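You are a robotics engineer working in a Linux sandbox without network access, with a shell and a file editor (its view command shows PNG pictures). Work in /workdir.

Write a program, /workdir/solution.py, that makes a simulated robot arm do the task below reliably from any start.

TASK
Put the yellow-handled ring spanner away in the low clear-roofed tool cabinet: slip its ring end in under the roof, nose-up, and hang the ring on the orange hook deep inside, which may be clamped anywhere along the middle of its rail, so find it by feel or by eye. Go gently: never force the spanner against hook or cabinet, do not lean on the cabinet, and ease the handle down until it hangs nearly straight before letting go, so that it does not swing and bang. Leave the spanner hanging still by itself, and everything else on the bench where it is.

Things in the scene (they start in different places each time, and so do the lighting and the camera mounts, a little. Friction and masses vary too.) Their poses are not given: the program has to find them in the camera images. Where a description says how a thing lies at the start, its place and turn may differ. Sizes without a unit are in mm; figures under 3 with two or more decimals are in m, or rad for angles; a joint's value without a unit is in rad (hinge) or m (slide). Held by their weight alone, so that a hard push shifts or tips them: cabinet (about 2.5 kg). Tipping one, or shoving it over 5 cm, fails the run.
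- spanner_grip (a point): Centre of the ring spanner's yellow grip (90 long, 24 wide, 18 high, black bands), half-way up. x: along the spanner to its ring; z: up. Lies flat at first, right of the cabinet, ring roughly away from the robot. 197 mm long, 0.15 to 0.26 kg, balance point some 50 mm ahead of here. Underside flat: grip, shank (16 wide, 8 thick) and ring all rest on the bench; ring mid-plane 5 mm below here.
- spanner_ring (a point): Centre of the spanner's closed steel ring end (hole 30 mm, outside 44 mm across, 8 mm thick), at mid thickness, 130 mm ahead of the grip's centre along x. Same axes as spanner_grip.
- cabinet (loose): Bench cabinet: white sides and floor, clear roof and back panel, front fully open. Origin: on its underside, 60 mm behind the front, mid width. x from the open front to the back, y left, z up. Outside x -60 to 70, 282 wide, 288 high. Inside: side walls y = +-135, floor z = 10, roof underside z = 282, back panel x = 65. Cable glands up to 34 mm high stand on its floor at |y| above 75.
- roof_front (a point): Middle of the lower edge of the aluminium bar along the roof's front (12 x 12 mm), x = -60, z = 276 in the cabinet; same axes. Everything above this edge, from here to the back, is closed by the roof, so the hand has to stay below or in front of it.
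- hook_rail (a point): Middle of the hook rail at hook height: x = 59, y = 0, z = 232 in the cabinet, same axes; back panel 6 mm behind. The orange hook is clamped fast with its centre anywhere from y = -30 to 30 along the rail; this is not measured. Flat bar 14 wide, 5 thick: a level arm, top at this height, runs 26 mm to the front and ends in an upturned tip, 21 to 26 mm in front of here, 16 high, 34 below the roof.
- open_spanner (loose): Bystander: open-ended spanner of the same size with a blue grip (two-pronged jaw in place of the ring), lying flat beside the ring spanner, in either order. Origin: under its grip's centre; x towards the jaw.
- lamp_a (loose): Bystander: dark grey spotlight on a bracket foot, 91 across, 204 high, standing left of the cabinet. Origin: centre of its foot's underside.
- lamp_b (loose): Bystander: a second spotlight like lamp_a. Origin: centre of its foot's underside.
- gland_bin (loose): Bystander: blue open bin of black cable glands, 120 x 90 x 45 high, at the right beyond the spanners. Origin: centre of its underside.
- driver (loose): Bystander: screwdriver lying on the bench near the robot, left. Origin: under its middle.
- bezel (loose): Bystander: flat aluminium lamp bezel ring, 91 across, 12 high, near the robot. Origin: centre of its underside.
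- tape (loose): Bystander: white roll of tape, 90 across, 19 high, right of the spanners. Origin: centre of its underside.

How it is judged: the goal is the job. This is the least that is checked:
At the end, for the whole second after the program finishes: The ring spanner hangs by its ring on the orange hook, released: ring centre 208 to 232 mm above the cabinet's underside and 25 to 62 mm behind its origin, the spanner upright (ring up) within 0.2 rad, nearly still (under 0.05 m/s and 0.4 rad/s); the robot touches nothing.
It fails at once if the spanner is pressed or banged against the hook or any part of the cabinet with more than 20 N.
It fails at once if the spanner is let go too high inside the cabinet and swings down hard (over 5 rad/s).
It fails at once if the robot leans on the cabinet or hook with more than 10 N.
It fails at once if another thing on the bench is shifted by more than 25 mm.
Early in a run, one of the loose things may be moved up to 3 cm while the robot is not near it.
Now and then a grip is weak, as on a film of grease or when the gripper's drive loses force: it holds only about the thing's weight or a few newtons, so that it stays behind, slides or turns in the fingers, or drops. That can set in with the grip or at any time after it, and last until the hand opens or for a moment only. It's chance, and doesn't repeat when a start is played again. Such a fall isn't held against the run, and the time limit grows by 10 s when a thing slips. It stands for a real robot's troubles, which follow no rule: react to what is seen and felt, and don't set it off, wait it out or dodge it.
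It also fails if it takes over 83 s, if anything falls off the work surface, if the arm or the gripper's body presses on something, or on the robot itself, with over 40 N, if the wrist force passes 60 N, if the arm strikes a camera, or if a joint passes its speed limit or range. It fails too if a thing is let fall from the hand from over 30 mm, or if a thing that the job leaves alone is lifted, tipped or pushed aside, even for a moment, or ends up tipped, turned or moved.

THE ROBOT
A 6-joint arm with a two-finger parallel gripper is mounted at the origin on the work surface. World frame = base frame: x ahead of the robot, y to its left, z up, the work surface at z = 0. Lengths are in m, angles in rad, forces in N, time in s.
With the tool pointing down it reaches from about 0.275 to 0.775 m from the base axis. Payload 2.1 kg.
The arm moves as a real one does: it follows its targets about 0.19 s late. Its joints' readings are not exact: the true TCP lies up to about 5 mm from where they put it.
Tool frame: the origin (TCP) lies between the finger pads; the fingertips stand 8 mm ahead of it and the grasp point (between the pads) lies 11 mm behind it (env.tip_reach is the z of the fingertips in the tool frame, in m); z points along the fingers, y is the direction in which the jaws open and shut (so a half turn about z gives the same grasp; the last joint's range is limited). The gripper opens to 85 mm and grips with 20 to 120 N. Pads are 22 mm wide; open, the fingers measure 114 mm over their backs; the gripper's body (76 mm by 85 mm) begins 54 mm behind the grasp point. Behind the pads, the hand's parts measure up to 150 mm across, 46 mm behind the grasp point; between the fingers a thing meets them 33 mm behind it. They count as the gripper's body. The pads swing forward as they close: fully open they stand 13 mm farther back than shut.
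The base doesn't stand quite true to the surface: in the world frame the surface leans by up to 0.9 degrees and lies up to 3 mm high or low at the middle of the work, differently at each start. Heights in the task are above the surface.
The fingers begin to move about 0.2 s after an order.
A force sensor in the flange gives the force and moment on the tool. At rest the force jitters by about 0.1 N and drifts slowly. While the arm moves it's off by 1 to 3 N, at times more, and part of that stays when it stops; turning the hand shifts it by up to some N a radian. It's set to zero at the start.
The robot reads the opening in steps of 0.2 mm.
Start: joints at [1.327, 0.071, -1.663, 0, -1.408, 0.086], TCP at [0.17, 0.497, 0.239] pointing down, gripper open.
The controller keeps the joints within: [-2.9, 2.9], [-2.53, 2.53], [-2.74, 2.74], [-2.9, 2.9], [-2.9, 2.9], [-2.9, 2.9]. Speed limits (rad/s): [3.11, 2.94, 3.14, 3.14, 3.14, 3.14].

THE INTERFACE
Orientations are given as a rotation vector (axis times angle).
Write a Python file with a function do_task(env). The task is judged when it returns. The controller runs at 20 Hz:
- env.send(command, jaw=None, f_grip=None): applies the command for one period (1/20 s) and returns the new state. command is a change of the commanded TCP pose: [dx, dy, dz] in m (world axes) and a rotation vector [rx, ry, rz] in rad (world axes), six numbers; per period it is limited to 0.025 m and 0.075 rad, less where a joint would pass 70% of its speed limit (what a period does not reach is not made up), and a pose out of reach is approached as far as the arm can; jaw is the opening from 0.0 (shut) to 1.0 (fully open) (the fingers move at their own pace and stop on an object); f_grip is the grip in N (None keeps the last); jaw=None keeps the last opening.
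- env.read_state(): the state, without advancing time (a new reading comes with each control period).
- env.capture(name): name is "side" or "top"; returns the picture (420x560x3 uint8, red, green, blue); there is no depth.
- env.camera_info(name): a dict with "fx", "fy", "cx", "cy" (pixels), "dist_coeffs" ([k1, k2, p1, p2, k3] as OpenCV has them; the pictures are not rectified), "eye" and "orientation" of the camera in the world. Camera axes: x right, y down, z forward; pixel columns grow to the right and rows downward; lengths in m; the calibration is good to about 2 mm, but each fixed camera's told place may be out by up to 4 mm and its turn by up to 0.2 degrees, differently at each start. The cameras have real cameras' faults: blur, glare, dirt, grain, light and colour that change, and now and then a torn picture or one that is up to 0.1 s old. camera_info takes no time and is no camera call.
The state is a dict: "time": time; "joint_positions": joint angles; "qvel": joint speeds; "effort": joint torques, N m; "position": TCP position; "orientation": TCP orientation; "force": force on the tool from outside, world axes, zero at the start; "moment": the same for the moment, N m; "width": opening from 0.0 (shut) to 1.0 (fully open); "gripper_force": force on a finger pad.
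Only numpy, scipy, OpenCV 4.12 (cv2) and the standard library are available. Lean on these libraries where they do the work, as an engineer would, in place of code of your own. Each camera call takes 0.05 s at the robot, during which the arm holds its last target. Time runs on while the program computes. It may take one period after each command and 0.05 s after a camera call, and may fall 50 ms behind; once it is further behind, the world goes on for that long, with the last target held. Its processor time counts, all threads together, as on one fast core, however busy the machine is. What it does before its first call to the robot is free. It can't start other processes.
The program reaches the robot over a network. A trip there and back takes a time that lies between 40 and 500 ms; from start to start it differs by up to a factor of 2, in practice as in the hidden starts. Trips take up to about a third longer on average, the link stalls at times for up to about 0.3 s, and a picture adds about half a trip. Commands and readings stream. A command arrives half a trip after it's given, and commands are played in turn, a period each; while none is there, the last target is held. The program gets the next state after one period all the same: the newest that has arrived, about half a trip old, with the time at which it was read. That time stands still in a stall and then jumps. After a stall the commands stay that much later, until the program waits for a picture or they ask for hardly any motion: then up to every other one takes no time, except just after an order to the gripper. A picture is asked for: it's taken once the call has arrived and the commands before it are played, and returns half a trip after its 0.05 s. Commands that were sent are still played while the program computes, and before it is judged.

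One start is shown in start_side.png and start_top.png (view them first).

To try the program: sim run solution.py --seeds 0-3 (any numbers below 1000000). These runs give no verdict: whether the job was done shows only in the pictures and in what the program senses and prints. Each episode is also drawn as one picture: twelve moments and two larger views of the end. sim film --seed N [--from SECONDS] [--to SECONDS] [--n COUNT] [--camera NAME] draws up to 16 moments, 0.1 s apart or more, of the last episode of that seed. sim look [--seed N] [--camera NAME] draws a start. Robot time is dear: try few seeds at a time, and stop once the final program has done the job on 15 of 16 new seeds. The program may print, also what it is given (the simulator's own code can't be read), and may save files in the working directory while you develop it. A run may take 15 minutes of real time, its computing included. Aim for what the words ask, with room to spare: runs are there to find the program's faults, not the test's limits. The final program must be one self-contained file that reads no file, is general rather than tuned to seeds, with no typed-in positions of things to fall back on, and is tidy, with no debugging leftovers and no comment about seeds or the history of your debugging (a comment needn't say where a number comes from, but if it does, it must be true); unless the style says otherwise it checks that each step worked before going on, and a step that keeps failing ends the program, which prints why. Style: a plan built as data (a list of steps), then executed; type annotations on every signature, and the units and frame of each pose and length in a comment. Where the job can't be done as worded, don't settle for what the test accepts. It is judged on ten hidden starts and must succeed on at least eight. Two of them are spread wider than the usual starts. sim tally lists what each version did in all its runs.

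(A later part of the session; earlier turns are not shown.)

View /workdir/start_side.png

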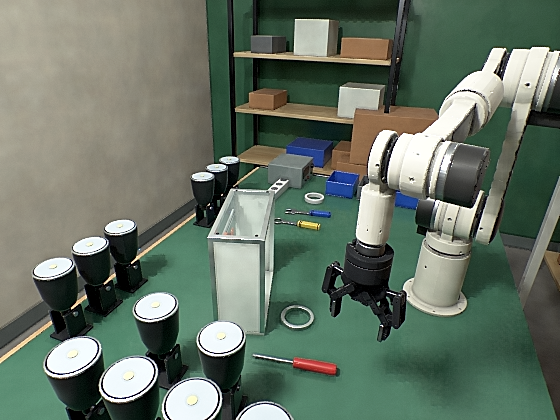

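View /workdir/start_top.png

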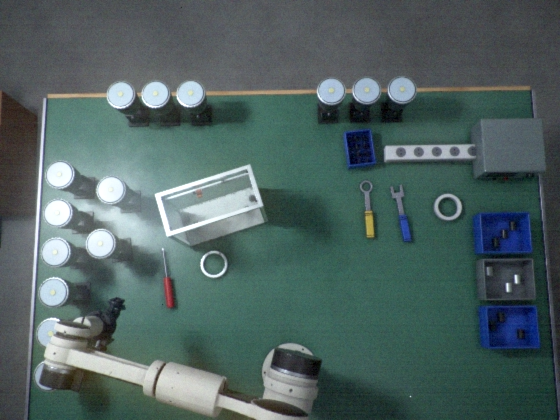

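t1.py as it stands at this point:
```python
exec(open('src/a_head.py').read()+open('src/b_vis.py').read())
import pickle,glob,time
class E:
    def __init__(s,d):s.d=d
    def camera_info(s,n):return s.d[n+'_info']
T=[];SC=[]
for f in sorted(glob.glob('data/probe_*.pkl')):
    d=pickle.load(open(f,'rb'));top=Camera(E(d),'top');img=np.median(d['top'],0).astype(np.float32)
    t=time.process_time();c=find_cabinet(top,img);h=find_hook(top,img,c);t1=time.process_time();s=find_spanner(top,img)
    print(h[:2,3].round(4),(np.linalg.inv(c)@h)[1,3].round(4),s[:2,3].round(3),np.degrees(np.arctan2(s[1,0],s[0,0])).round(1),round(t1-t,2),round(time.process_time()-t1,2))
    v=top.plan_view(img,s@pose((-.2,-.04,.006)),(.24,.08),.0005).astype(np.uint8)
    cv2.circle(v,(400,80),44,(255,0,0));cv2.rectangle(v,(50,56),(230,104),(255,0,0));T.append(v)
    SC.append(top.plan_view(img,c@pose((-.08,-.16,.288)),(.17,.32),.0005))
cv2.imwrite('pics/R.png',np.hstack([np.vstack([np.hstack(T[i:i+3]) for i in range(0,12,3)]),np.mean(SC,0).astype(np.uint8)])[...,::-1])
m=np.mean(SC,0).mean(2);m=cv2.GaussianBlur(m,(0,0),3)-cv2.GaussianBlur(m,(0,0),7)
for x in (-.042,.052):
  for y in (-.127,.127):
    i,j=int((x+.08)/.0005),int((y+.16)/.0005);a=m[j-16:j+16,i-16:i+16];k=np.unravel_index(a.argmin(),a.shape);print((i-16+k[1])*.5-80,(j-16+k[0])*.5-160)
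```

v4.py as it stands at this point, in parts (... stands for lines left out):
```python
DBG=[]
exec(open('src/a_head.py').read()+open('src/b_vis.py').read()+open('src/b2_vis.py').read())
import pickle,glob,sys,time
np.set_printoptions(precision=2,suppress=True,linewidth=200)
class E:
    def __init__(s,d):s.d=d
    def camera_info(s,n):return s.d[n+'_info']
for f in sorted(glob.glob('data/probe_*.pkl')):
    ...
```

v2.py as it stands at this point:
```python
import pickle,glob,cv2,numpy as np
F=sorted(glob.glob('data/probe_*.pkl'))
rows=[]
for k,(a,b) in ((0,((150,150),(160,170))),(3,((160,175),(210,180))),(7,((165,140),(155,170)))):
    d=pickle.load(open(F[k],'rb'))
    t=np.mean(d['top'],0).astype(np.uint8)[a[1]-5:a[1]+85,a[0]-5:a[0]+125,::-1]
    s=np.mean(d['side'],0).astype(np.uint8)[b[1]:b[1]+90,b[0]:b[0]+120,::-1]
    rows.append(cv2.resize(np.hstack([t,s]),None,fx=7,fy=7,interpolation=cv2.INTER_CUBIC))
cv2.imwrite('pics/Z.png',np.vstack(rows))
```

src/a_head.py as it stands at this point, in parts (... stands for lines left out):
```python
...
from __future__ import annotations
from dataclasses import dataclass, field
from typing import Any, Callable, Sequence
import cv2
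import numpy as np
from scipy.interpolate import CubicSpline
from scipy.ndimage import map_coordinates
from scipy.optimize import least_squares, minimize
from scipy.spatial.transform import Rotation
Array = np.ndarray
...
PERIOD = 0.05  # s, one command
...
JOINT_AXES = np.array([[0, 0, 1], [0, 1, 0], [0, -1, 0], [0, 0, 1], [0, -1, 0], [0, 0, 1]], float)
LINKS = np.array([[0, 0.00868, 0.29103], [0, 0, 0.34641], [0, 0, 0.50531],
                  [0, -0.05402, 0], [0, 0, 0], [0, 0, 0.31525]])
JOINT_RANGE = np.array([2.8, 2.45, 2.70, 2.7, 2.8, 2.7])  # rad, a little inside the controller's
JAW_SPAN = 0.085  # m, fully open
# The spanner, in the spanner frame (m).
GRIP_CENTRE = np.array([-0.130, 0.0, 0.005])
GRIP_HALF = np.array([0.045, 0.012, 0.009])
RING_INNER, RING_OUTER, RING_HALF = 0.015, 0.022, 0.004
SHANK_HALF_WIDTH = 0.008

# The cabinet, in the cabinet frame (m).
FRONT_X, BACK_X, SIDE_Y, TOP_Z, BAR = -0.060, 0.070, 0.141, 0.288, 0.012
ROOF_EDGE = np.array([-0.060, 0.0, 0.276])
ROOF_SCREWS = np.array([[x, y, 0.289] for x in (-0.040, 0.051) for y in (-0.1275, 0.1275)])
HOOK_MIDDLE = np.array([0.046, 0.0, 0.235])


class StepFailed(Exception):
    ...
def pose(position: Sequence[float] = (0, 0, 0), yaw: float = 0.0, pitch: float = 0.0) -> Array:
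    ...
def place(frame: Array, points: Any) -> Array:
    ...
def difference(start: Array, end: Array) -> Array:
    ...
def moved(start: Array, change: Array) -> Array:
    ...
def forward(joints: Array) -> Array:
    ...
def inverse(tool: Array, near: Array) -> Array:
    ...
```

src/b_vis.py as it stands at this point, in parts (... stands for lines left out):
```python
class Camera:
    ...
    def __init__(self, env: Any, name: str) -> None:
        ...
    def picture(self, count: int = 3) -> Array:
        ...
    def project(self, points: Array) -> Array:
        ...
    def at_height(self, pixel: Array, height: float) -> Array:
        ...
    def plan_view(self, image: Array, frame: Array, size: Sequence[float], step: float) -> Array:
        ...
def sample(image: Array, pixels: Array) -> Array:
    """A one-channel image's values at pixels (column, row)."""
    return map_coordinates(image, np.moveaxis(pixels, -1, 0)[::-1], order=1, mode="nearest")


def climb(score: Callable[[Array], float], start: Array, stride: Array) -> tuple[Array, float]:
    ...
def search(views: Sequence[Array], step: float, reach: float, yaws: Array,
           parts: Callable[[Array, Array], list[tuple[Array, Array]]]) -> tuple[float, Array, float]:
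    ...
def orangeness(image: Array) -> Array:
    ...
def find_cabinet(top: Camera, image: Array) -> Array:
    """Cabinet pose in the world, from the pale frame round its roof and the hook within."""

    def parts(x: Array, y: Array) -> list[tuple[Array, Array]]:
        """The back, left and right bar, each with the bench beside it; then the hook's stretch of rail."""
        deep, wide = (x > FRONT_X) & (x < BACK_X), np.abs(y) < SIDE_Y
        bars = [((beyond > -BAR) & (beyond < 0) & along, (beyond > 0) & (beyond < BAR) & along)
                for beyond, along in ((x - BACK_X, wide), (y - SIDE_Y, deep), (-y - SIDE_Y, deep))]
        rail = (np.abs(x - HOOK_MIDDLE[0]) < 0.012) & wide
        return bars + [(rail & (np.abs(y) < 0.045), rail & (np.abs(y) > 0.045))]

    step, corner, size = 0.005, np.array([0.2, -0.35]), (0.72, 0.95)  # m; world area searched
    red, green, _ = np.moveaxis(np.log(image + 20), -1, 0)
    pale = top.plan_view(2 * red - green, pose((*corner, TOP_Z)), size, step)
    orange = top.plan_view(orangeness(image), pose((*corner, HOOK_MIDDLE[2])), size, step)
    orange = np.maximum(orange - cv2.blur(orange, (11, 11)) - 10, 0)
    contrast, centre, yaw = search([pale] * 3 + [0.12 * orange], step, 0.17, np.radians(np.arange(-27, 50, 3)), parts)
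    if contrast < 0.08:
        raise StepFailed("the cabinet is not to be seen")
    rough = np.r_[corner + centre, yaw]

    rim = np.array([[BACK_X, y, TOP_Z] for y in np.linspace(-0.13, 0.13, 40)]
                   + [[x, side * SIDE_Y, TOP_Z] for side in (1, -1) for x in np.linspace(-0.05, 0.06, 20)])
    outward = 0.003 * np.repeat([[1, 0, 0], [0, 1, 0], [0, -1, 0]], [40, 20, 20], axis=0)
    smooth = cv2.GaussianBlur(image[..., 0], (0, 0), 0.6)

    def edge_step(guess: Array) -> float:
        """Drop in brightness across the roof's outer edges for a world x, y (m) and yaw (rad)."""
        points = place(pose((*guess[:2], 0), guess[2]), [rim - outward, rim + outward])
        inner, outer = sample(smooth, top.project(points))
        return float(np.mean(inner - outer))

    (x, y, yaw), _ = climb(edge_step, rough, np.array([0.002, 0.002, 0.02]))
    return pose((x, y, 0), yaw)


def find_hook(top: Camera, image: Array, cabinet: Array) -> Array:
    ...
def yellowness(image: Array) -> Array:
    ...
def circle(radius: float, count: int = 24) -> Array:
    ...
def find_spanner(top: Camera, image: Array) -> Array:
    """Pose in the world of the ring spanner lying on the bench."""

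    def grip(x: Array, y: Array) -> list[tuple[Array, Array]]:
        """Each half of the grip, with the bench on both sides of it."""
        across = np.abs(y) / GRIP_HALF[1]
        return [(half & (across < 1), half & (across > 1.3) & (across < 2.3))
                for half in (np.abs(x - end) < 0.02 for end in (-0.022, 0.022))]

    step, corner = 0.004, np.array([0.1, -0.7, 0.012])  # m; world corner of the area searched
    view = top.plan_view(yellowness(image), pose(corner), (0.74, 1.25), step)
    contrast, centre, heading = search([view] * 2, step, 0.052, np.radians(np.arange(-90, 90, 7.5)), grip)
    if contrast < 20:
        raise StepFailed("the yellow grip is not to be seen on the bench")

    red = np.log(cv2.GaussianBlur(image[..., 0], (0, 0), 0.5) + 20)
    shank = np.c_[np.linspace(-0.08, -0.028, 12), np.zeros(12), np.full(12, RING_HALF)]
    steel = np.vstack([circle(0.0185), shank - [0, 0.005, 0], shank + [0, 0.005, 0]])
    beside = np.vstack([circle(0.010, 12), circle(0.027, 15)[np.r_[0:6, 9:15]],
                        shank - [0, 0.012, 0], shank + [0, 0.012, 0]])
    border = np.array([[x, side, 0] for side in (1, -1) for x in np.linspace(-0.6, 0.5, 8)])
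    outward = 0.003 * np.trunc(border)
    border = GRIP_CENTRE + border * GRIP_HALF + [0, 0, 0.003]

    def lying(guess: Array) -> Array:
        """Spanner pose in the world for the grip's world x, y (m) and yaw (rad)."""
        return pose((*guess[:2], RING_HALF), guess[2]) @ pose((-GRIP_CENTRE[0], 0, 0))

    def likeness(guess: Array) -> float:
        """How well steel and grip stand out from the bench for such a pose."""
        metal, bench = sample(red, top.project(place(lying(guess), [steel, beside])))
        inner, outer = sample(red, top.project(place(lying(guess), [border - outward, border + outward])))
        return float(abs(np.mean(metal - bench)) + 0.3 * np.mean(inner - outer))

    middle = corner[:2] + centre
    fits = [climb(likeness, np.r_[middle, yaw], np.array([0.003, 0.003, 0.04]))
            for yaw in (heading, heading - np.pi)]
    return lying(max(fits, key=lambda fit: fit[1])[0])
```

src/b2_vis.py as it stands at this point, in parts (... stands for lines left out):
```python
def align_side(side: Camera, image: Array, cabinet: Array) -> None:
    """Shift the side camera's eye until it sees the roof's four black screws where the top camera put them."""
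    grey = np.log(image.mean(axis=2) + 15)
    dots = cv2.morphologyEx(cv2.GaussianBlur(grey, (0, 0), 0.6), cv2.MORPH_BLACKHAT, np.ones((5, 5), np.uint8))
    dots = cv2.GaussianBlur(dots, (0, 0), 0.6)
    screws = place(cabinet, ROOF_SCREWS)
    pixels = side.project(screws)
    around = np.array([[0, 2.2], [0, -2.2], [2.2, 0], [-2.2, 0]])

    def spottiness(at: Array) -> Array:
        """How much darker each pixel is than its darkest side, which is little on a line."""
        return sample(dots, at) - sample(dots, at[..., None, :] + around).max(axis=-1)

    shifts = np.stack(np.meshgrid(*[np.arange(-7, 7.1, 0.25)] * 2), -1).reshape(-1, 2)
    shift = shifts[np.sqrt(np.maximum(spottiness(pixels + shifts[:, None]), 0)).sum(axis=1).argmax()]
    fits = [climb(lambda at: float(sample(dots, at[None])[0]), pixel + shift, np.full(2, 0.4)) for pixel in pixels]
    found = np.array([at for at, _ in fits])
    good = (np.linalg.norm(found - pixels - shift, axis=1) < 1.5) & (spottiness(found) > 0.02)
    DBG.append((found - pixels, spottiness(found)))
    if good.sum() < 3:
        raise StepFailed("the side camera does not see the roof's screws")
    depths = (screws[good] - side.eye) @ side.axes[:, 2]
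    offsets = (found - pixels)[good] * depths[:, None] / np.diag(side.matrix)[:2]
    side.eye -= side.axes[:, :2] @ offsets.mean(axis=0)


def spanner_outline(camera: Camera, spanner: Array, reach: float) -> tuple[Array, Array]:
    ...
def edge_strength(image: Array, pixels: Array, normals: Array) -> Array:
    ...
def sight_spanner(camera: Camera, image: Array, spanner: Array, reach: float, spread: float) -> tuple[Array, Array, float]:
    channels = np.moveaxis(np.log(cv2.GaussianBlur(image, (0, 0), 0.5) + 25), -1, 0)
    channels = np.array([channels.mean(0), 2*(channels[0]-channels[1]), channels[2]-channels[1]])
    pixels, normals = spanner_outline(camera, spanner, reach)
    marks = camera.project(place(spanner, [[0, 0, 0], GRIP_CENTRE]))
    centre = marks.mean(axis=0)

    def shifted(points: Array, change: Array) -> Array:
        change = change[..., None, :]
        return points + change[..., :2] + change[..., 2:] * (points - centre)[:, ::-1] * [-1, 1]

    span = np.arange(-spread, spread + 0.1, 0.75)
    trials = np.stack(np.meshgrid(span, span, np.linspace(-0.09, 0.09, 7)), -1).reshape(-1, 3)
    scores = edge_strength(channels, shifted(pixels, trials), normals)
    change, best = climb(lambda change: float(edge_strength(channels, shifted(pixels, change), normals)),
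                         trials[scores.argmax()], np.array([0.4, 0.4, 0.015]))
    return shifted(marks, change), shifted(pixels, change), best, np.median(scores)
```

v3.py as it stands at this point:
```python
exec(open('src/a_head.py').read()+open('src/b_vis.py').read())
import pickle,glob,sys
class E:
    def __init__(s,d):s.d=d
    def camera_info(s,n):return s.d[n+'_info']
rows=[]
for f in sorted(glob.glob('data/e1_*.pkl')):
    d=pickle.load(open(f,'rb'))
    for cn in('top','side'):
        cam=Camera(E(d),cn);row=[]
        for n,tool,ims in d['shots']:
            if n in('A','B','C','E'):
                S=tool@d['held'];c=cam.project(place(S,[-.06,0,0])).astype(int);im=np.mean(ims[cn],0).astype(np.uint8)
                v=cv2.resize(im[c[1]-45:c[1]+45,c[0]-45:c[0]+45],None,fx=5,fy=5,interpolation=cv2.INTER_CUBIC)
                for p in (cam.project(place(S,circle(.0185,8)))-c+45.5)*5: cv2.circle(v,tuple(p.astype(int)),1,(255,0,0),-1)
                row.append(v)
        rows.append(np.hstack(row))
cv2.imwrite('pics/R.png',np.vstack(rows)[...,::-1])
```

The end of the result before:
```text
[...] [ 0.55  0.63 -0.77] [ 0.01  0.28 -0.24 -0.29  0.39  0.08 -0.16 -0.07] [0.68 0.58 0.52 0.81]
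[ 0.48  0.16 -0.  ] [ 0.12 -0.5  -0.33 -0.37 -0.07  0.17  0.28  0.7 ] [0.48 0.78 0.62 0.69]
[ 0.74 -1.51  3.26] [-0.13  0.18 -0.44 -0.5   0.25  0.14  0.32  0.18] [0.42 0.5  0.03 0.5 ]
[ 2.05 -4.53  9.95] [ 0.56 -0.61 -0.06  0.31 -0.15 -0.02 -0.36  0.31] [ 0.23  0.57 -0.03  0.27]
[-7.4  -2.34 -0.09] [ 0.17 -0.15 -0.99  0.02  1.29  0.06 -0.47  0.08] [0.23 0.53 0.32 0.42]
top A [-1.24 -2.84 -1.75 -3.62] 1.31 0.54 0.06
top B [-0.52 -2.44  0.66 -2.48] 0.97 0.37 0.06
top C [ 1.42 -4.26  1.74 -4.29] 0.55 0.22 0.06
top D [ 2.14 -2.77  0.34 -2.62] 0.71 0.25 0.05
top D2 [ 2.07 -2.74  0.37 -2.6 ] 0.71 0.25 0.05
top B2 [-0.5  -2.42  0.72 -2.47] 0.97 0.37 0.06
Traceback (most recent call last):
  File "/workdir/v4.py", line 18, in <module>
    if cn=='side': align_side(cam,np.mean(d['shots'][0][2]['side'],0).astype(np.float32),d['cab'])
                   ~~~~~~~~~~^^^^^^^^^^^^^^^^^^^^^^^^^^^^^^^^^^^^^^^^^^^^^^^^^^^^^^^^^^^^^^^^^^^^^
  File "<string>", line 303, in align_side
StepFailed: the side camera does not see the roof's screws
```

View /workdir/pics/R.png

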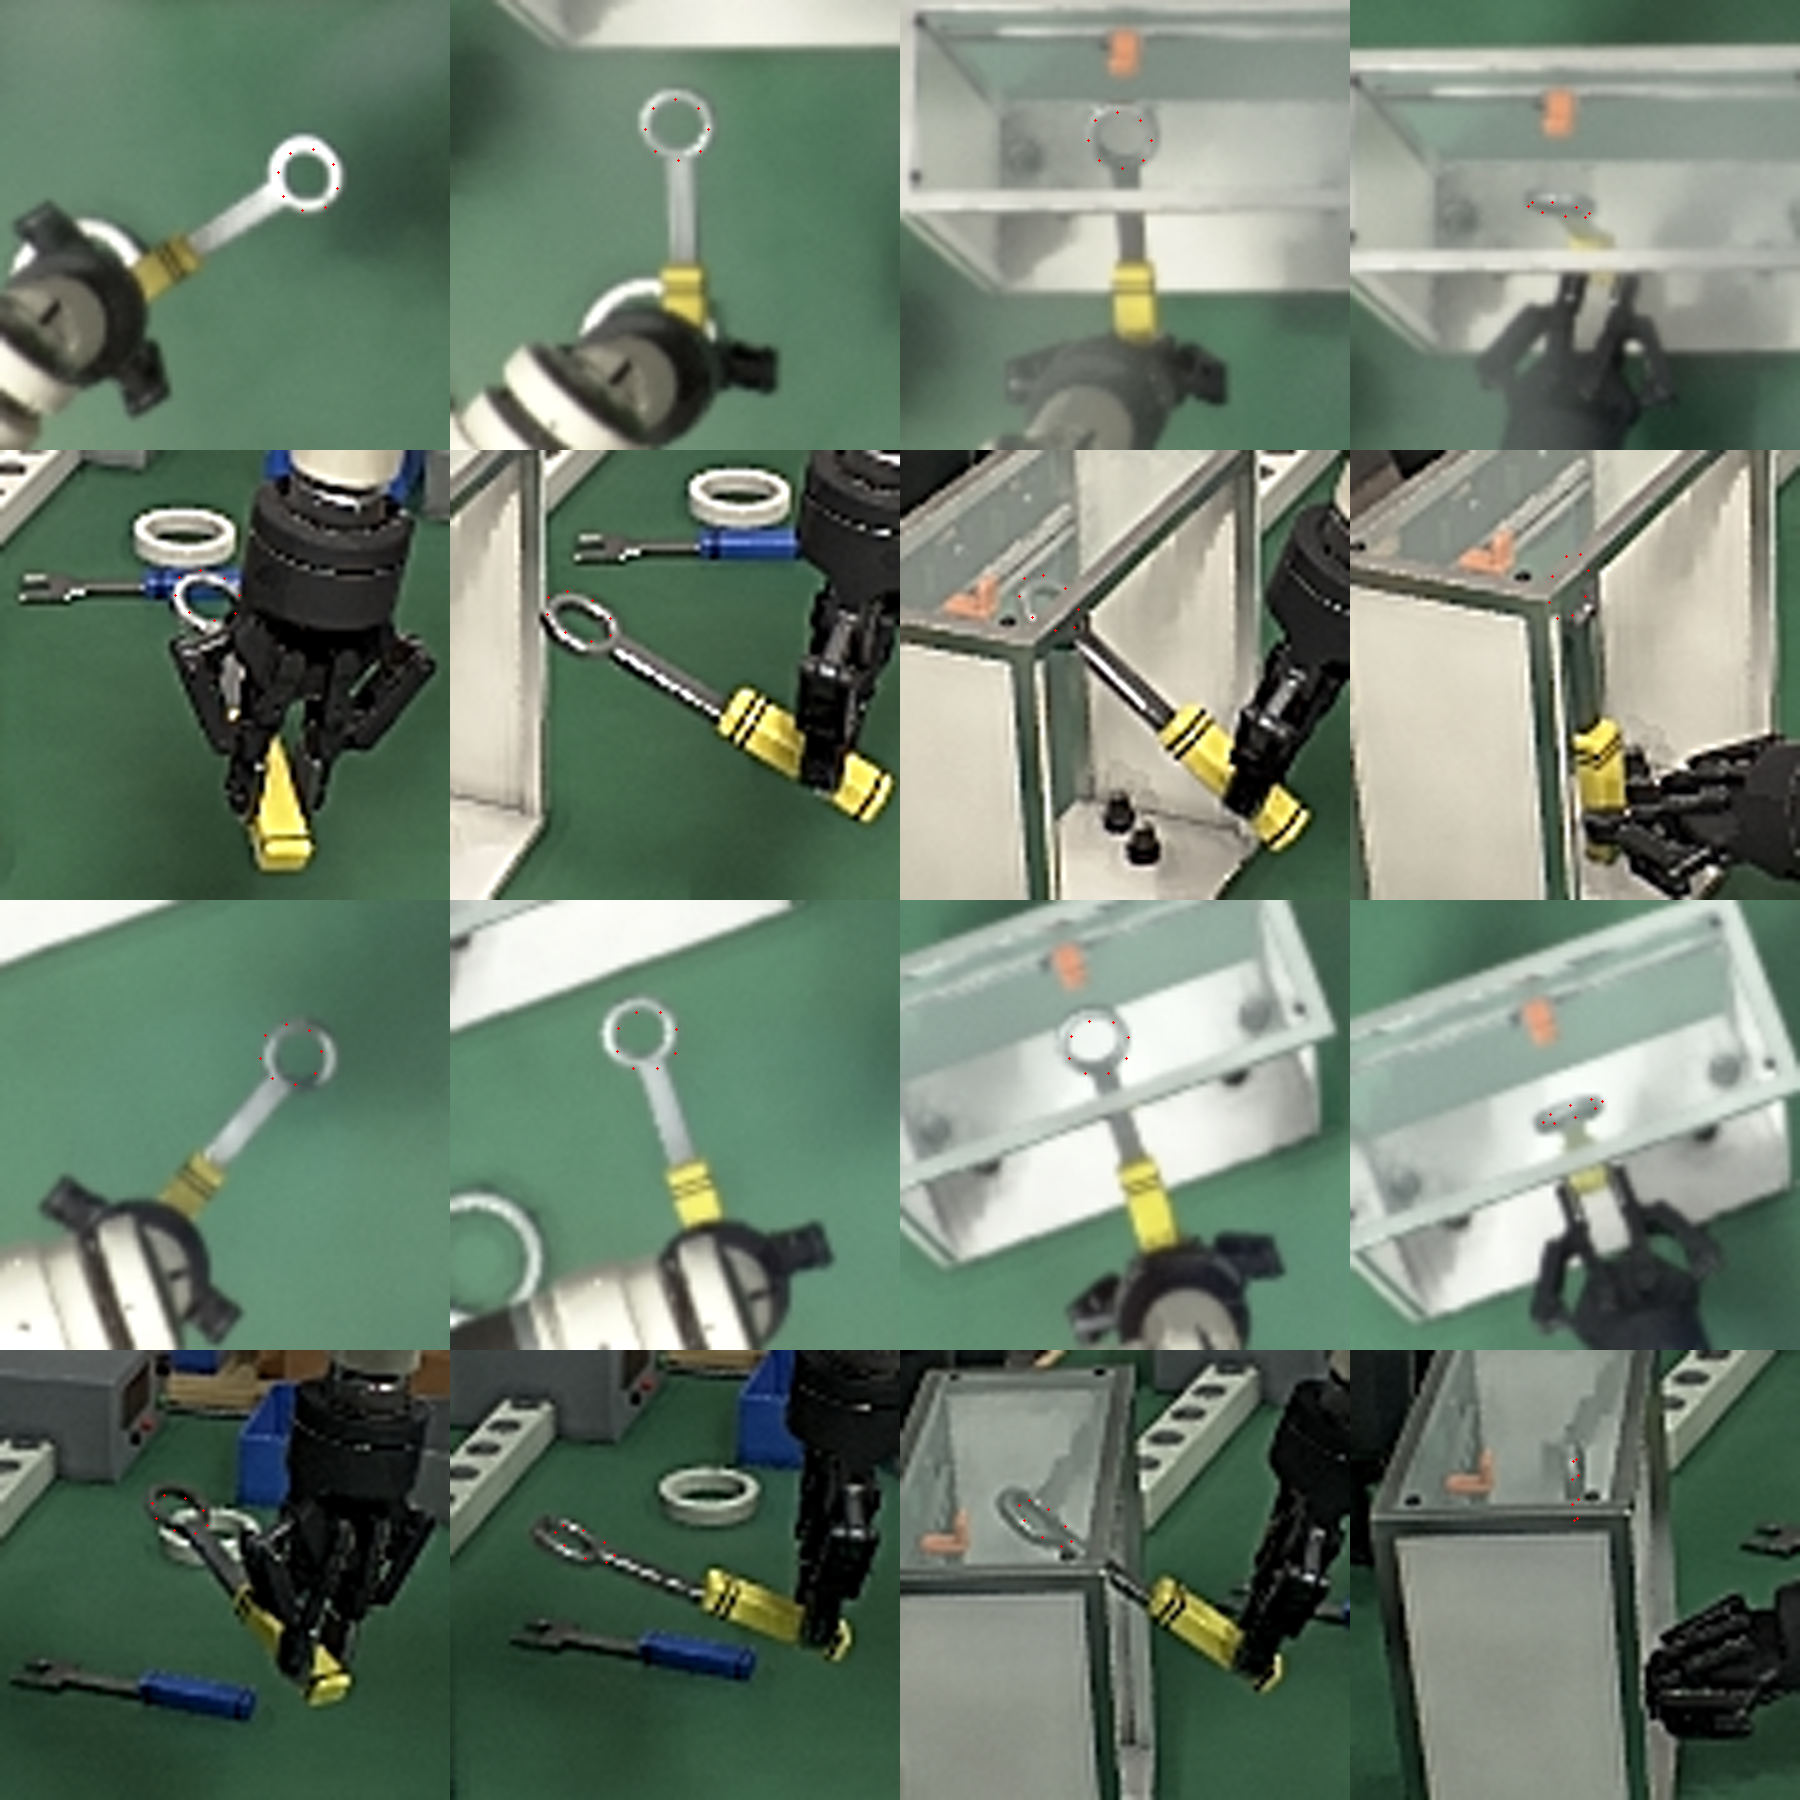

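```bash
cd /workdir; cat > v5.py <<'E'
DBG=[]
exec(open('src/a_head.py').read()+open('src/b_vis.py').read()+open('src/b2_vis.py').read())
import pickle,glob,sys,time
np.set_printoptions(precision=2,suppress=True,linewidth=200)
class E:
    def __init__(s,d):s.d=d
    def camera_info(s,n):return s.d[n+'_info']
T=[];S=[]
for k,f in enumerate(sorted(glob.glob('data/probe_*.pkl'))):
    d=pickle.load(open(f,'rb'));top=Camera(E(d),'top');side=Camera(E(d),'side');ti=np.median(d['top'],0).astype(np.float32);si=np.median(d['side'],0).astype(np.float32);c=find_cabinet(top,ti)
    if k in(0,2,5,11):
      for cam,im,L in((top,ti,T),(side,si,S)):
        px=cam.project(place(c,ROOF_SCREWS));m=px.mean(0).astype(int);h=(35,60)
        if L is S:h=(45,60)
        v=cv2.resize(im[m[1]-h[0]:m[1]+h[0],m[0]-60:m[0]+60].astype(np.uint8),None,fx=7,fy=7,interpolation=cv2.INTER_CUBIC)
        for p in (np.vstack([px,cam.project(place(c,[[x,y,z] for x in(-.06,.07) for y in(-.141,.141) for z in (.288,0)]))])-m+[60.5,h[0]+.5])*7: cv2.circle(v,tuple(p.astype(int)),2,(255,0,0),-1)
        L.append(v)
cv2.imwrite('pics/R.png',np.vstack([np.hstack(T[:2]),np.hstack(S[:2]),np.hstack(S[2:])])[...,::-1])
E
python3 v5.py
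```

View /workdir/pics/R.png

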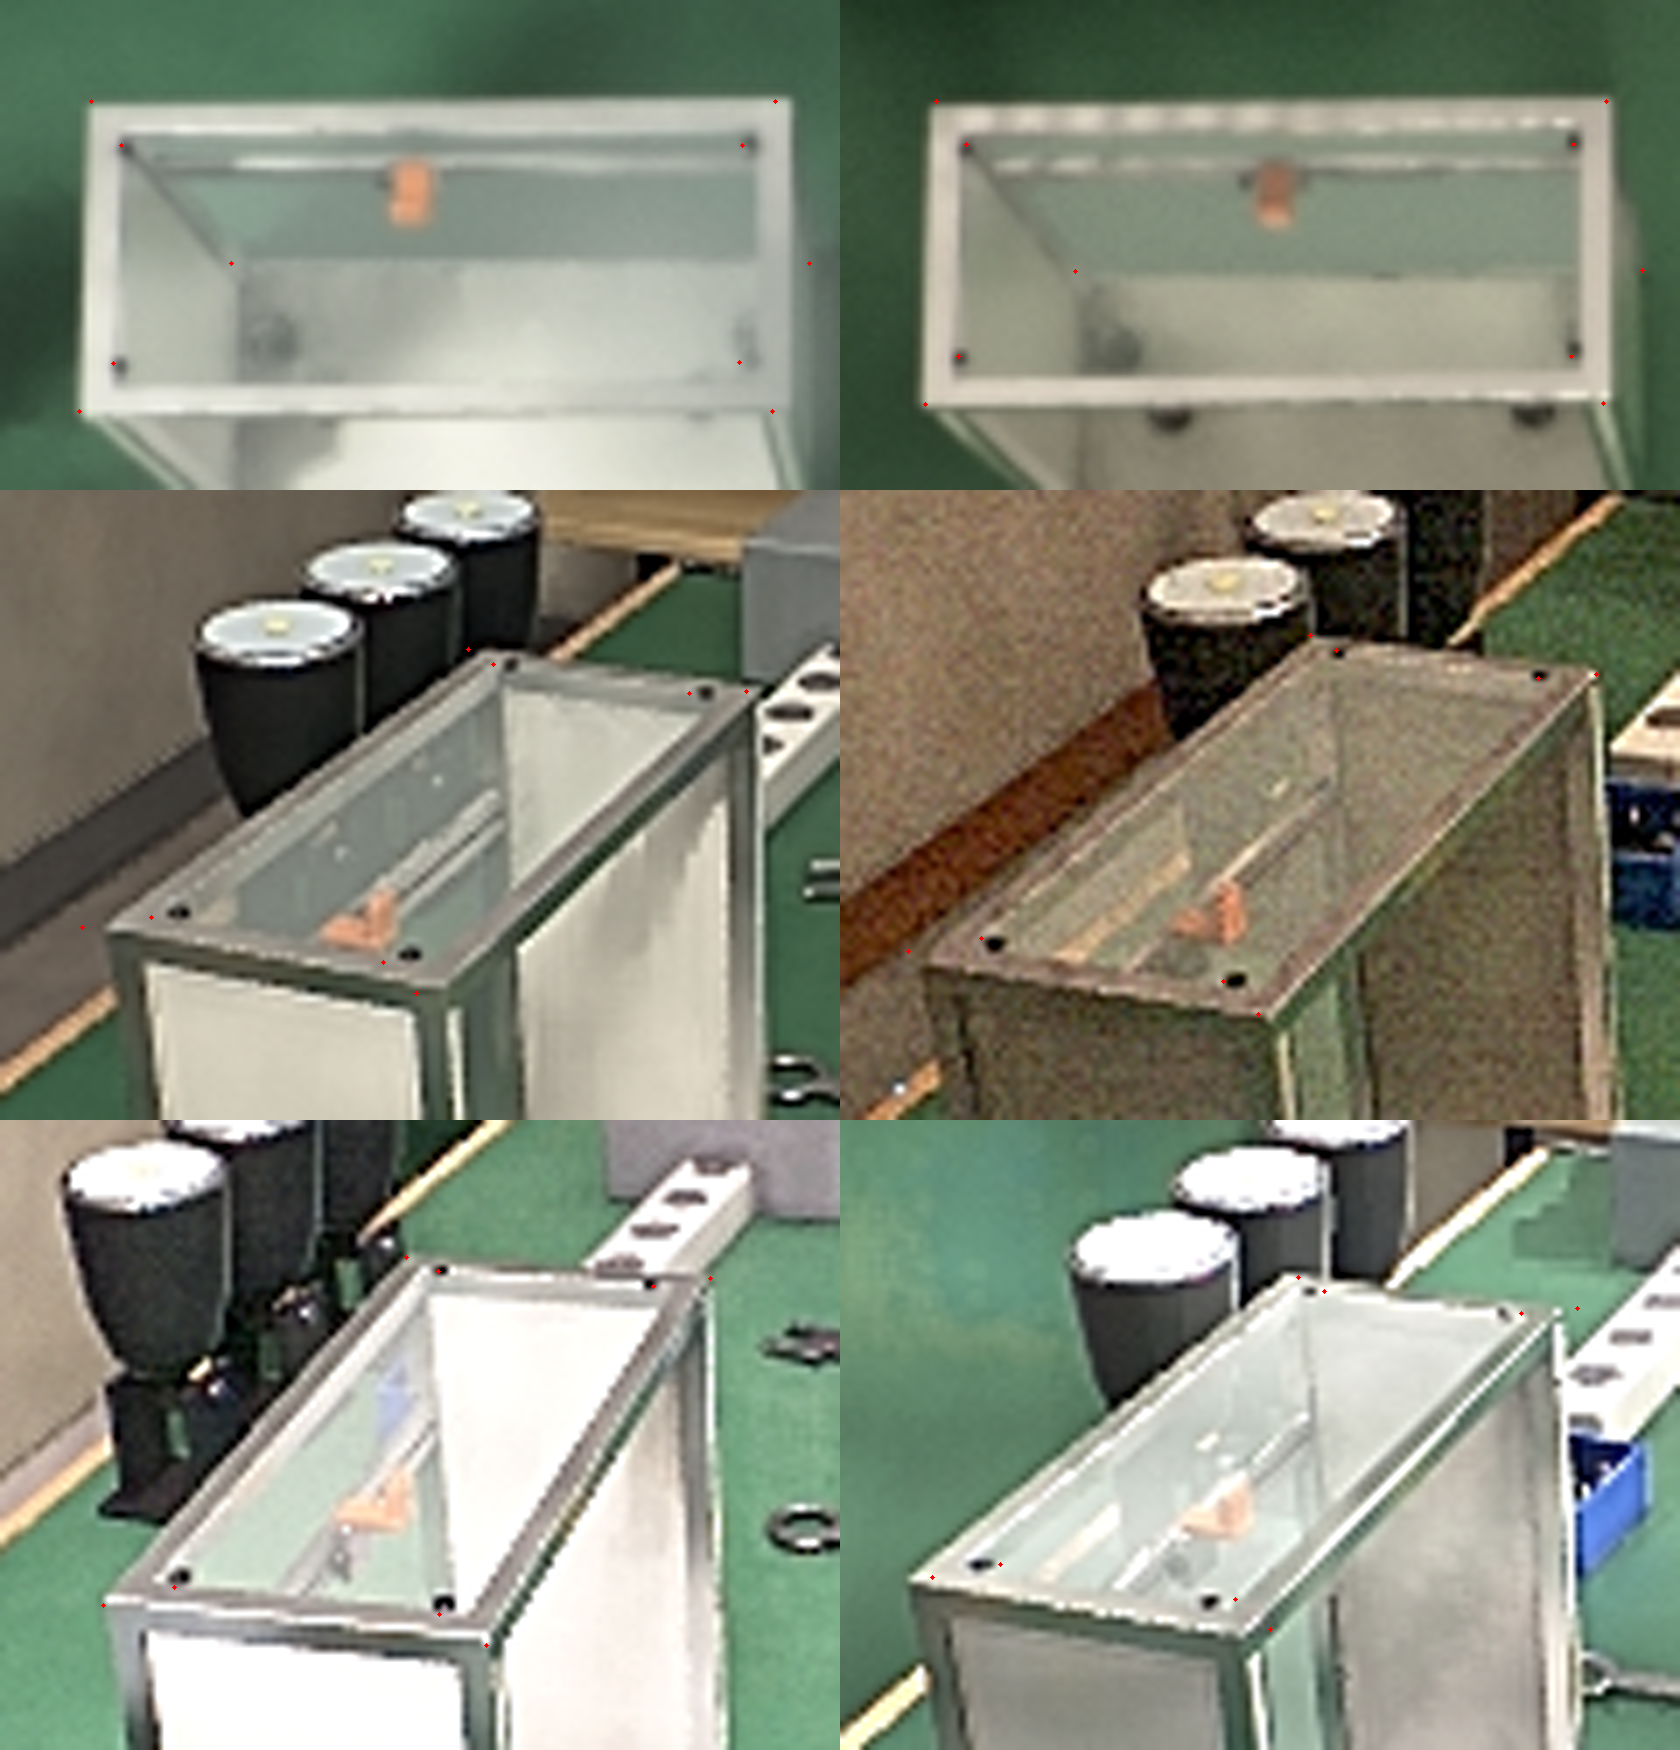

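```bash
cd /workdir; python3 - <<'E'
s=open('src/a_head.py').read()
s=s.replace("0.070, 0.141, 0.288","0.070, 0.144, 0.288");open('src/a_head.py','w').write(s)
s=open('src/b_vis.py').read()
s=s.replace('''    """A one-channel image's values at pixels (column, row)."""
    return map_coordinates(image, np.moveaxis(pixels, -1, 0)[::-1], order=1, mode="nearest")''','''    """A one-channel image's values at pixels (column, row), slightly smoothed."""
    return map_coordinates(image, np.moveaxis(pixels, -1, 0)[::-1], order=3, prefilter=False, mode="mirror")''')
s=s.replace("    smooth = cv2.GaussianBlur(image[..., 0], (0, 0), 0.6)\n","    smooth = cv2.GaussianBlur(image[..., 0], (0, 0), 0.5)\n").replace("np.log(cv2.GaussianBlur(image[..., 0], (0, 0), 0.5) + 20)","np.log(image[..., 0] + 20)")
open('src/b_vis.py','w').write(s)
s=open('src/b2_vis.py').read()
i=s.index('    grey = np.log');j=s.index('    DBG')
s=s[:i]+'''    grey = np.log(image.mean(axis=2) + 15)
    screws = place(cabinet, ROOF_SCREWS)
    pixels = side.project(screws)
    around = circle(1.0, 8)[:, :2] * [2.4, 1.8]

    def spottiness(at: Array) -> Array:
        """How much darker each pixel is than all round it, which is little on a line."""
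        rim = sample(grey, at[..., None, :] + around)
        return (rim.min(axis=-1) + rim.mean(axis=-1)) / 2 - sample(grey, at)

    def best_of(trials: Array, scores: Array) -> Array:
        return trials[scores.argmax()]

    shifts = np.stack(np.meshgrid(*[np.arange(-7, 7.1, 0.5)] * 2), -1).reshape(-1, 2)
    shift = shifts[np.sqrt(np.maximum(spottiness(pixels + shifts[:, None]), 0)).sum(axis=1).argmax()]
    trials = pixels + shift + shifts[:, None] / 4
    found = trials[spottiness(trials).argmax(axis=0), np.arange(len(screws))]
    good = spottiness(found) > 0.04
'''+s[j:]
s=s.replace('''    def best_of(trials: Array, scores: Array) -> Array:
        return trials[scores.argmax()]

''','')
s=s.replace("np.log(cv2.GaussianBlur(image, (0, 0), 0.5) + 25)","np.log(image + 25)")
open('src/b2_vis.py','w').write(s)
s=open('v4.py').read()
s=s.replace("d['cab'])","find_cabinet(Camera(E(d),'top'),np.mean(d['shots'][0][2]['top'],0).astype(np.float32)))")
open('v4.py','w').write(s)
E
python3 v4.py
```

View /workdir/pics/R.png

```text
[6.86 2.14 0.42] [-0.5   0.34  0.25 -0.66 -0.5   0.72  0.75 -0.41] [0.6  1.12 0.39 1.06]
[-2.95  0.19 -2.24] [-0.47  0.59 -0.97  0.22  1.16 -1.41  0.28  0.59] [0.89 0.77 0.31 0.88]
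[2.35 0.39 0.6 ] [-0.56 -0.53  0.06 -0.16  0.06  0.34  0.44  0.34] [1.14 1.52 0.88 1.66]
[ 0.45 -0.67  1.74] [-0.34  0.12 -0.22  0.38  0.16 -0.5   0.41  0.  ] [0.57 1.88 0.82 1.43]
[ 1.86 -0.02  1.23] [ 0.06 -0.03 -0.06 -0.16 -0.06  0.84  0.06 -0.66] [0.41 0.74 0.2  0.42]
[ 0.03  0.48 -0.91] [-0.97  0.47  0.03 -0.78  0.28  0.72  0.66 -0.41] [1.16 1.44 1.16 1.31]
[-0.74  0.92 -2.32] [ 0.03  0.   -0.34 -0.12  0.41  0.25 -0.09 -0.12] [0.96 1.53 0.83 1.25]
[ 1.86  1.52 -1.53] [-0.06  0.34  0.06 -0.41  0.06  0.47 -0.06 -0.41] [1.34 1.2  0.8  1.44]
[ 0.46  0.17 -0.04] [-0.31 -0.5  -0.06  0.    0.31  0.25  0.06  0.25] [0.96 1.58 0.8  1.45]
[ 0.52 -1.63  3.36] [-0.19  0.06 -0.19 -0.44  0.31  0.31  0.06  0.06] [0.62 1.03 0.2  0.87]
[ 2.26 -4.52 10.07] [ 0.03 -0.72  0.28  0.28 -0.09  0.03 -0.22  0.41] [0.49 1.05 0.11 0.6 ]
[-7.98 -3.18  1.11] [ 0.25 -0.25 -0.75  0.25  0.75  0.   -0.25  0.  ] [0.31 1.09 0.46 1.15]
top A [-1.35 -2.92 -1.38 -2.97] 1.33 0.53 0.1
top B [-0.28 -2.73  0.25 -2.75] 0.98 0.36 0.1
top C [ 1.57 -3.98  1.67 -3.99] 0.56 0.22 0.09
top D [ 2.31 -2.48  0.31 -2.32] 0.72 0.25 0.11
top D2 [ 2.23 -2.45  0.41 -2.3 ] 0.71 0.25 0.09
top B2 [-0.19 -2.71  0.35 -2.73] 0.98 0.37 0.1
side A [-5.87  4.97 -5.84  4.96] 1.26 0.89 0.1
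side B [-6.37  4.54 -6.13  4.13] 1.38 0.78 0.1
side C [ 6.6  15.38  5.72 16.34] 0.95 0.56 0.11
side B2 [-6.34  4.51 -6.18  4.24] 1.38 0.78 0.11
top A [ 5.31  1.38  2.76 -0.62] 1.0 0.41 0.1
top B [-4.66 -4.32 -7.29 -3.35] 1.12 0.43 0.09
top C [-3.12 -3.47 -6.39 -2.25] 0.76 0.29 0.09
top D [-3.6  -4.31 -7.25 -2.94] 0.84 0.29 0.1
top D2 [-3.31 -4.48 -6.91 -3.13] 0.88 0.3 0.09
top B2 [-4.44 -4.25 -7.23 -3.22] 1.13 0.43 0.1
side A [14.1  17.17 13.62 17.59] 1.23 0.8 0.1
side B [-8.83  5.17 -6.51 -1.16] 1.13 0.73 0.1
side C [10.45 16.51 15.16  9.29] 0.99 0.58 0.1
side B2 [-8.65  5.08 -6.38 -1.14] 1.18 0.75 0.1
```

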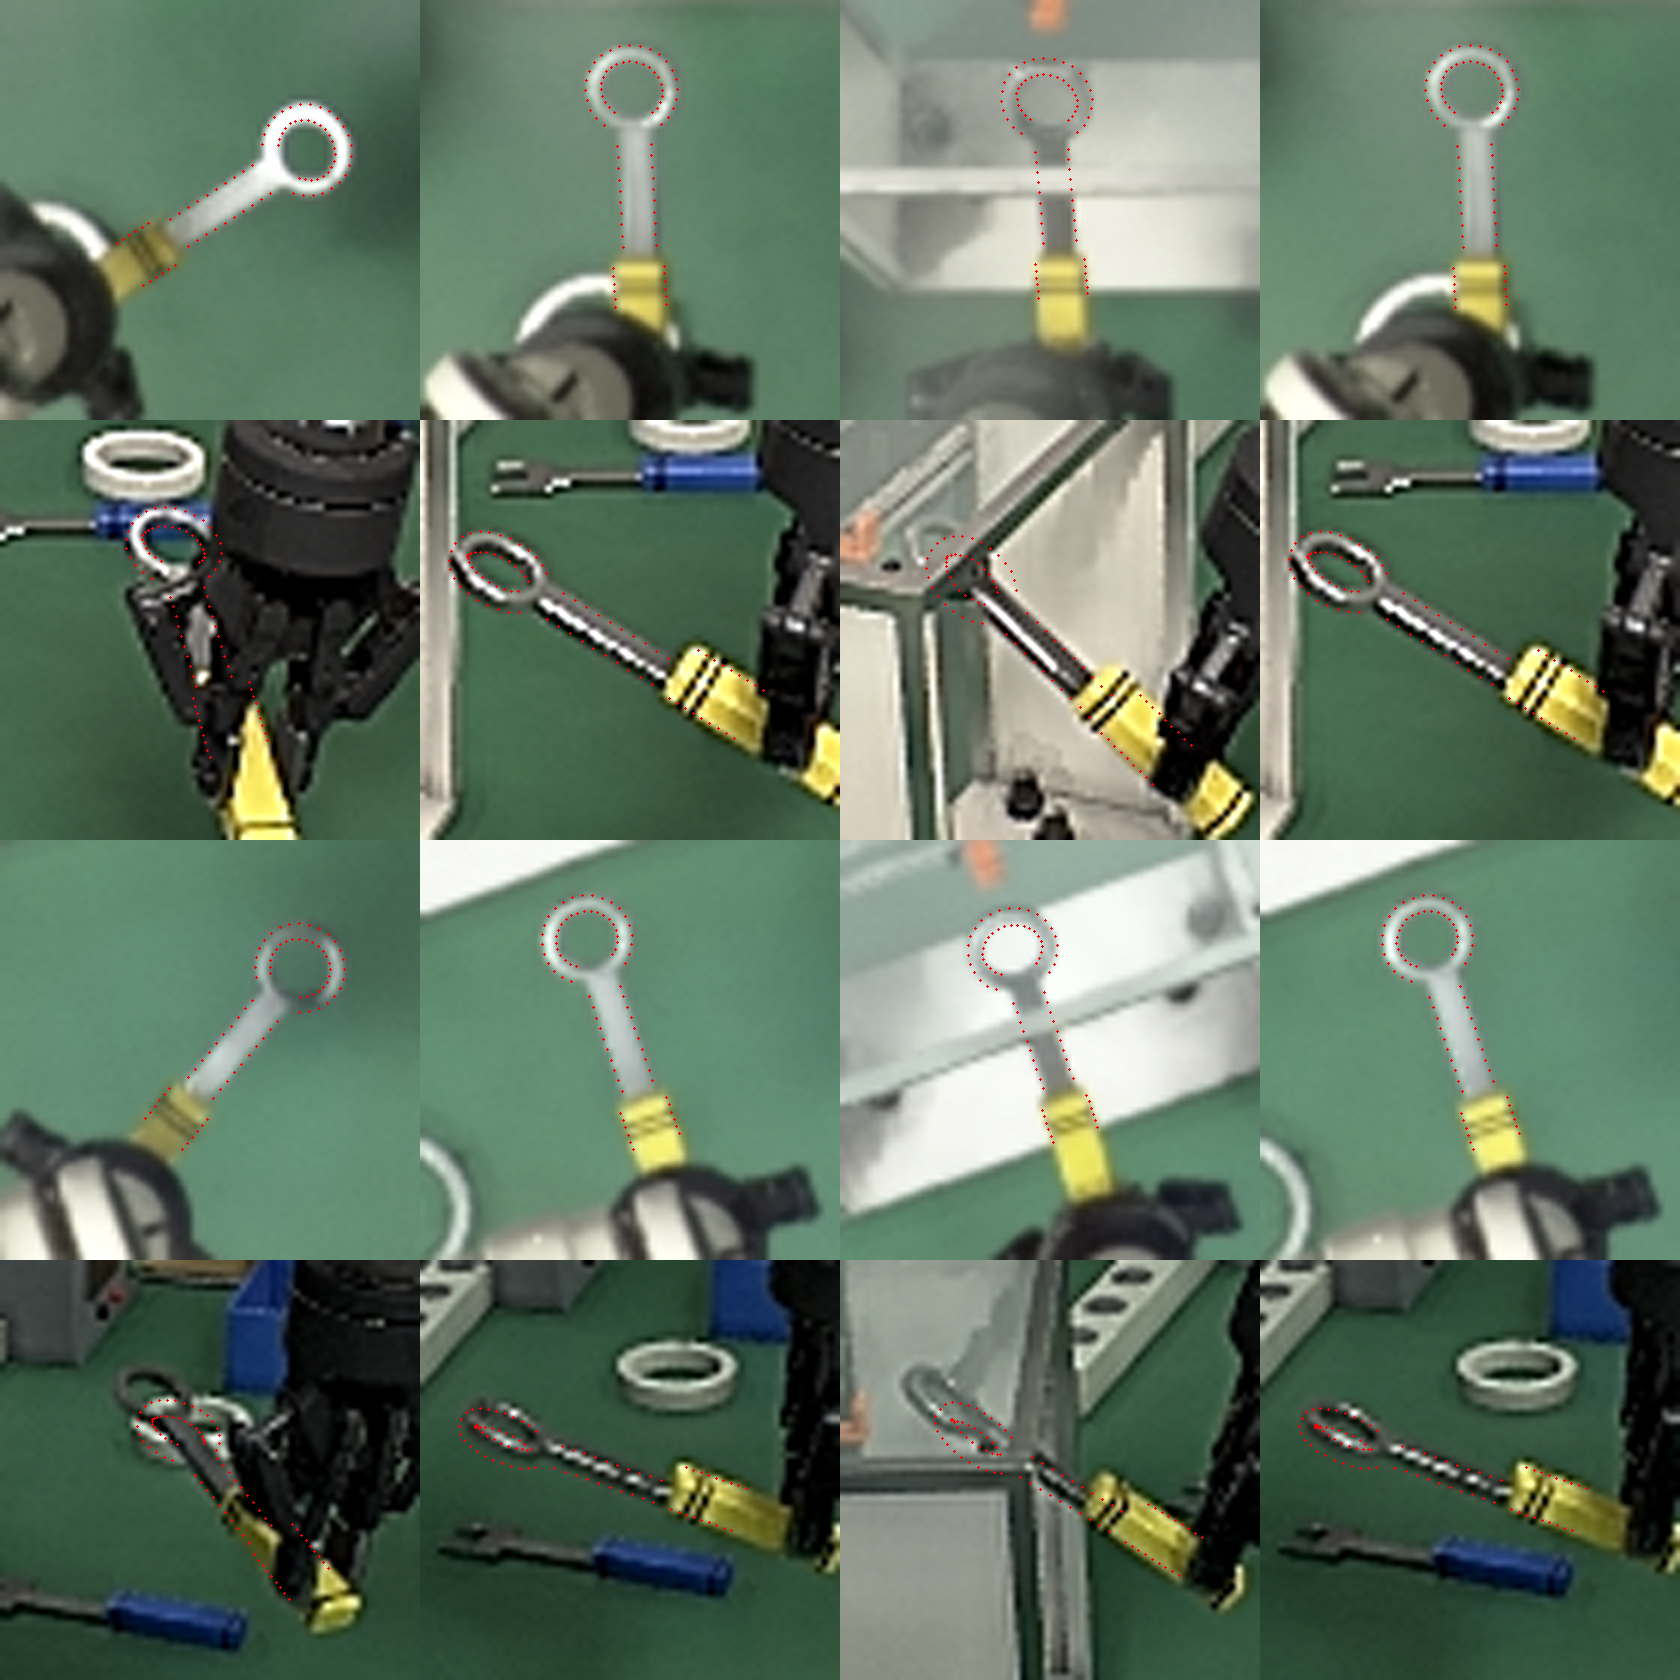

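```bash
cd /workdir; cat > f1.py <<'E'
exec(open('src/a_head.py').read())
import pickle,glob
np.set_printoptions(precision=2,suppress=True,linewidth=200)
def skew(v):return np.cross(np.eye(3),v)
for f in sorted(glob.glob('data/e1_*.pkl')):
    d=pickle.load(open(f,'rb'));S=d['states'];mk=dict(d['marks'])
    Rm=Rotation.from_rotvec([s['orientation'] for s in S]).as_matrix();F=np.array([s['force'] for s in S]);M=np.array([s['moment'] for s in S]);qv=np.array([np.abs(s['qvel']).max() for s in S])
    idx=np.arange(mk['lift']-5,mk['D']);idx=idx[qv[idx]<.3]
    AF=np.concatenate([Rm,np.tile(np.eye(3),(len(S),1,1))],2);AM=np.concatenate([AF,skew([0,0,1])@Rm],2)
    xf=np.linalg.lstsq(AF[idx].reshape(-1,6),F[idx].ravel(),rcond=None)[0];xm=np.linalg.lstsq(AM[idx].reshape(-1,9),M[idx].ravel(),rcond=None)[0]
    rf=F-AF@xf;rm=M-AM@xm;print(xf,xm,rf[idx].std(0),rm[idx].std(0)*10)
    for i in list(range(mk['B'],mk['D2'],8)): print(i,[k for k in mk if i<=mk[k]<i+8],round(qv[i],2),rf[i:i+3].mean(0),(rm[i:i+3].mean(0)*4))
E
python3 f1.py
```

```text
[ 5.32 -1.12 -0.18 -1.57 -5.01 -2.73] [-0.12  0.67  0.07 -0.18  0.04  0.02  0.63  0.17  1.12] [0.56 0.4  0.47] [0.08 0.18 0.06]
384 ['B'] 0.0 [ 0.2  -0.08  0.22] [-0.02 -0.09 -0.  ]
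392 [] 0.03 [-0.34 -0.17  0.39] [-0.    0.04  0.  ]
400 [] 0.23 [-0.13  0.32 -0.67] [ 0.03 -0.01 -0.01]
408 [] 0.1 [-0.55 -0.36 -0.07] [-0.   -0.01  0.01]
416 [] 0.24 [-0.37  0.19 -0.32] [-0.01  0.06  0.01]
424 [] 0.26 [ 0.17 -0.98  0.27] [-0.02  0.03  0.01]
432 [] 0.07 [ 0.13 -0.23 -0.39] [-0.    0.02 -0.  ]
440 ['C'] 0.0 [-0.16  0.04  0.22] [-0.01  0.02 -0.01]
448 [] 0.01 [ 0.37 -0.31  0.37] [-0.01 -0.07  0.02]
456 [] 0.06 [ 0.08  0.04 -0.01] [-0.02  0.05 -0.03]
464 ['D'] 0.01 [0.66 0.08 0.2 ] [-0.01 -0.06 -0.02]
472 [] 0.0 [0.95 0.12 0.07] [ 0.   -0.05 -0.02]
480 [] 0.46 [-0.18 -0.37  0.5 ] [-0.03  0.02 -0.04]
488 [] 0.33 [ 0.3  -0.6  -0.09] [-0.    0.21 -0.04]
496 [] 0.67 [ 0.1  -0.26  0.43] [-0.02  0.26 -0.03]
504 [] 0.7 [ 0.64  0.9  -0.38] [-0.01  0.35 -0.05]
512 [] 0.7 [0.44 0.56 0.55] [ 0.03  0.45 -0.05]
520 [] 0.7 [0.41 0.53 0.07] [ 0.06  0.54 -0.1 ]
528 [] 0.69 [0.3  0.41 0.75] [ 0.09  0.75 -0.17]
536 [] 0.54 [ 0.58 -0.65  0.01] [ 0.14  1.02 -0.22]
544 [] 0.06 [ 1.61  0.1  -0.1 ] [ 0.19  1.13 -0.2 ]
552 ['E'] 0.01 [ 1.02 -0.   -0.18] [ 0.22  1.19 -0.2 ]
560 [] 0.04 [ 1.07 -0.07  0.5 ] [ 0.24  1.13 -0.16]
568 [] 0.51 [ 1.75  0.19 -0.47] [ 0.13  0.95 -0.21]
576 [] 0.68 [ 0.99  0.22 -0.03] [ 0.08  0.71 -0.2 ]
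584 [] 0.66 [ 1.86 -0.05 -0.45] [ 0.04  0.56 -0.13]
592 [] 0.7 [ 1.1  -0.15 -0.18] [-0.    0.43 -0.07]
600 [] 0.67 [ 1.23 -0.15  0.04] [-0.04  0.33 -0.06]
608 [] 0.7 [ 0.84 -0.5  -0.39] [-0.01  0.2  -0.05]
616 [] 0.67 [0.31 0.09 0.4 ] [-0.02  0.11 -0.04]
624 [] 0.16 [ 0.59  0.05 -0.04] [-0.03 -0.02 -0.01]
[-1.61  2.59 -2.3  -2.11  2.44 -4.28] [ 0.02  0.36  0.    0.01  0.01 -0.01  0.5  -0.02  1.  ] [0.32 0.4  0.55] [0.09 0.14 0.06]
371 ['B'] 0.0 [ 0.21 -0.15  0.14] [-0.01 -0.07  0.01]
379 [] 0.09 [-0.32 -0.05  0.82] [-0.03  0.07  0.03]
387 [] 0.31 [0.49 0.37 1.22] [ 0.03 -0.04  0.03]
395 [] 0.31 [-0.91 -0.1   0.49] [ 0.02 -0.01  0.  ]
403 [] 0.31 [-0.25 -0.52  0.12] [-0.    0.03  0.01]
411 [] 0.27 [-0.26  0.22  0.31] [ 0.02 -0.04  0.  ]
419 ['C'] 0.01 [-0.1  -0.05 -0.37] [-0.02  0.03 -0.  ]
427 [] 0.0 [-0.12  0.12 -0.24] [-0.04  0.04  0.01]
435 [] 0.17 [ 0.06  0.06 -0.34] [-0.04  0.1   0.01]
443 ['D'] 0.01 [-0.01 -0.24  0.51] [ 0.01  0.02 -0.01]
451 [] 0.0 [0.1  0.17 0.17] [0.01 0.03 0.01]
459 [] 0.49 [-0.11 -0.3   0.42] [-0.    0.08 -0.03]
467 [] 0.6 [-0.43 -0.64  0.18] [-0.06  0.2  -0.04]
475 [] 0.68 [ 0.17 -0.18  0.38] [-0.09  0.29 -0.04]
483 [] 0.7 [-0.4   0.59  0.05] [-0.1   0.43 -0.04]
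491 [] 0.7 [-0.4   0.24  0.28] [-0.17  0.59 -0.06]
499 [] 0.7 [-0.26  0.12 -0.22] [-0.19  0.72 -0.07]
507 [] 0.23 [ 0.03  0.07 -0.18] [-0.23  0.87 -0.09]
515 ['E'] 0.01 [ 0.05  0.03 -0.49] [-0.22  0.86 -0.06]
523 [] 0.0 [-0.32  0.03 -0.18] [-0.19  0.79 -0.07]
531 [] 0.6 [0.79 0.38 0.27] [-0.21  0.8  -0.07]
539 [] 0.69 [ 0.48 -0.08  0.55] [-0.15  0.64 -0.07]
547 [] 0.7 [0.65 1.01 0.07] [-0.12  0.5  -0.03]
555 [] 0.7 [ 0.07 -0.35 -0.45] [-0.08  0.41 -0.06]
563 [] 0.65 [ 0.58  0.43 -0.46] [-0.05  0.26  0.  ]
571 [] 0.58 [ 0.24 -0.47 -0.5 ] [-0.03  0.14 -0.  ]
579 [] 0.22 [ 0.2  -0.05 -0.39] [ 0.01  0.06 -0.01]
```

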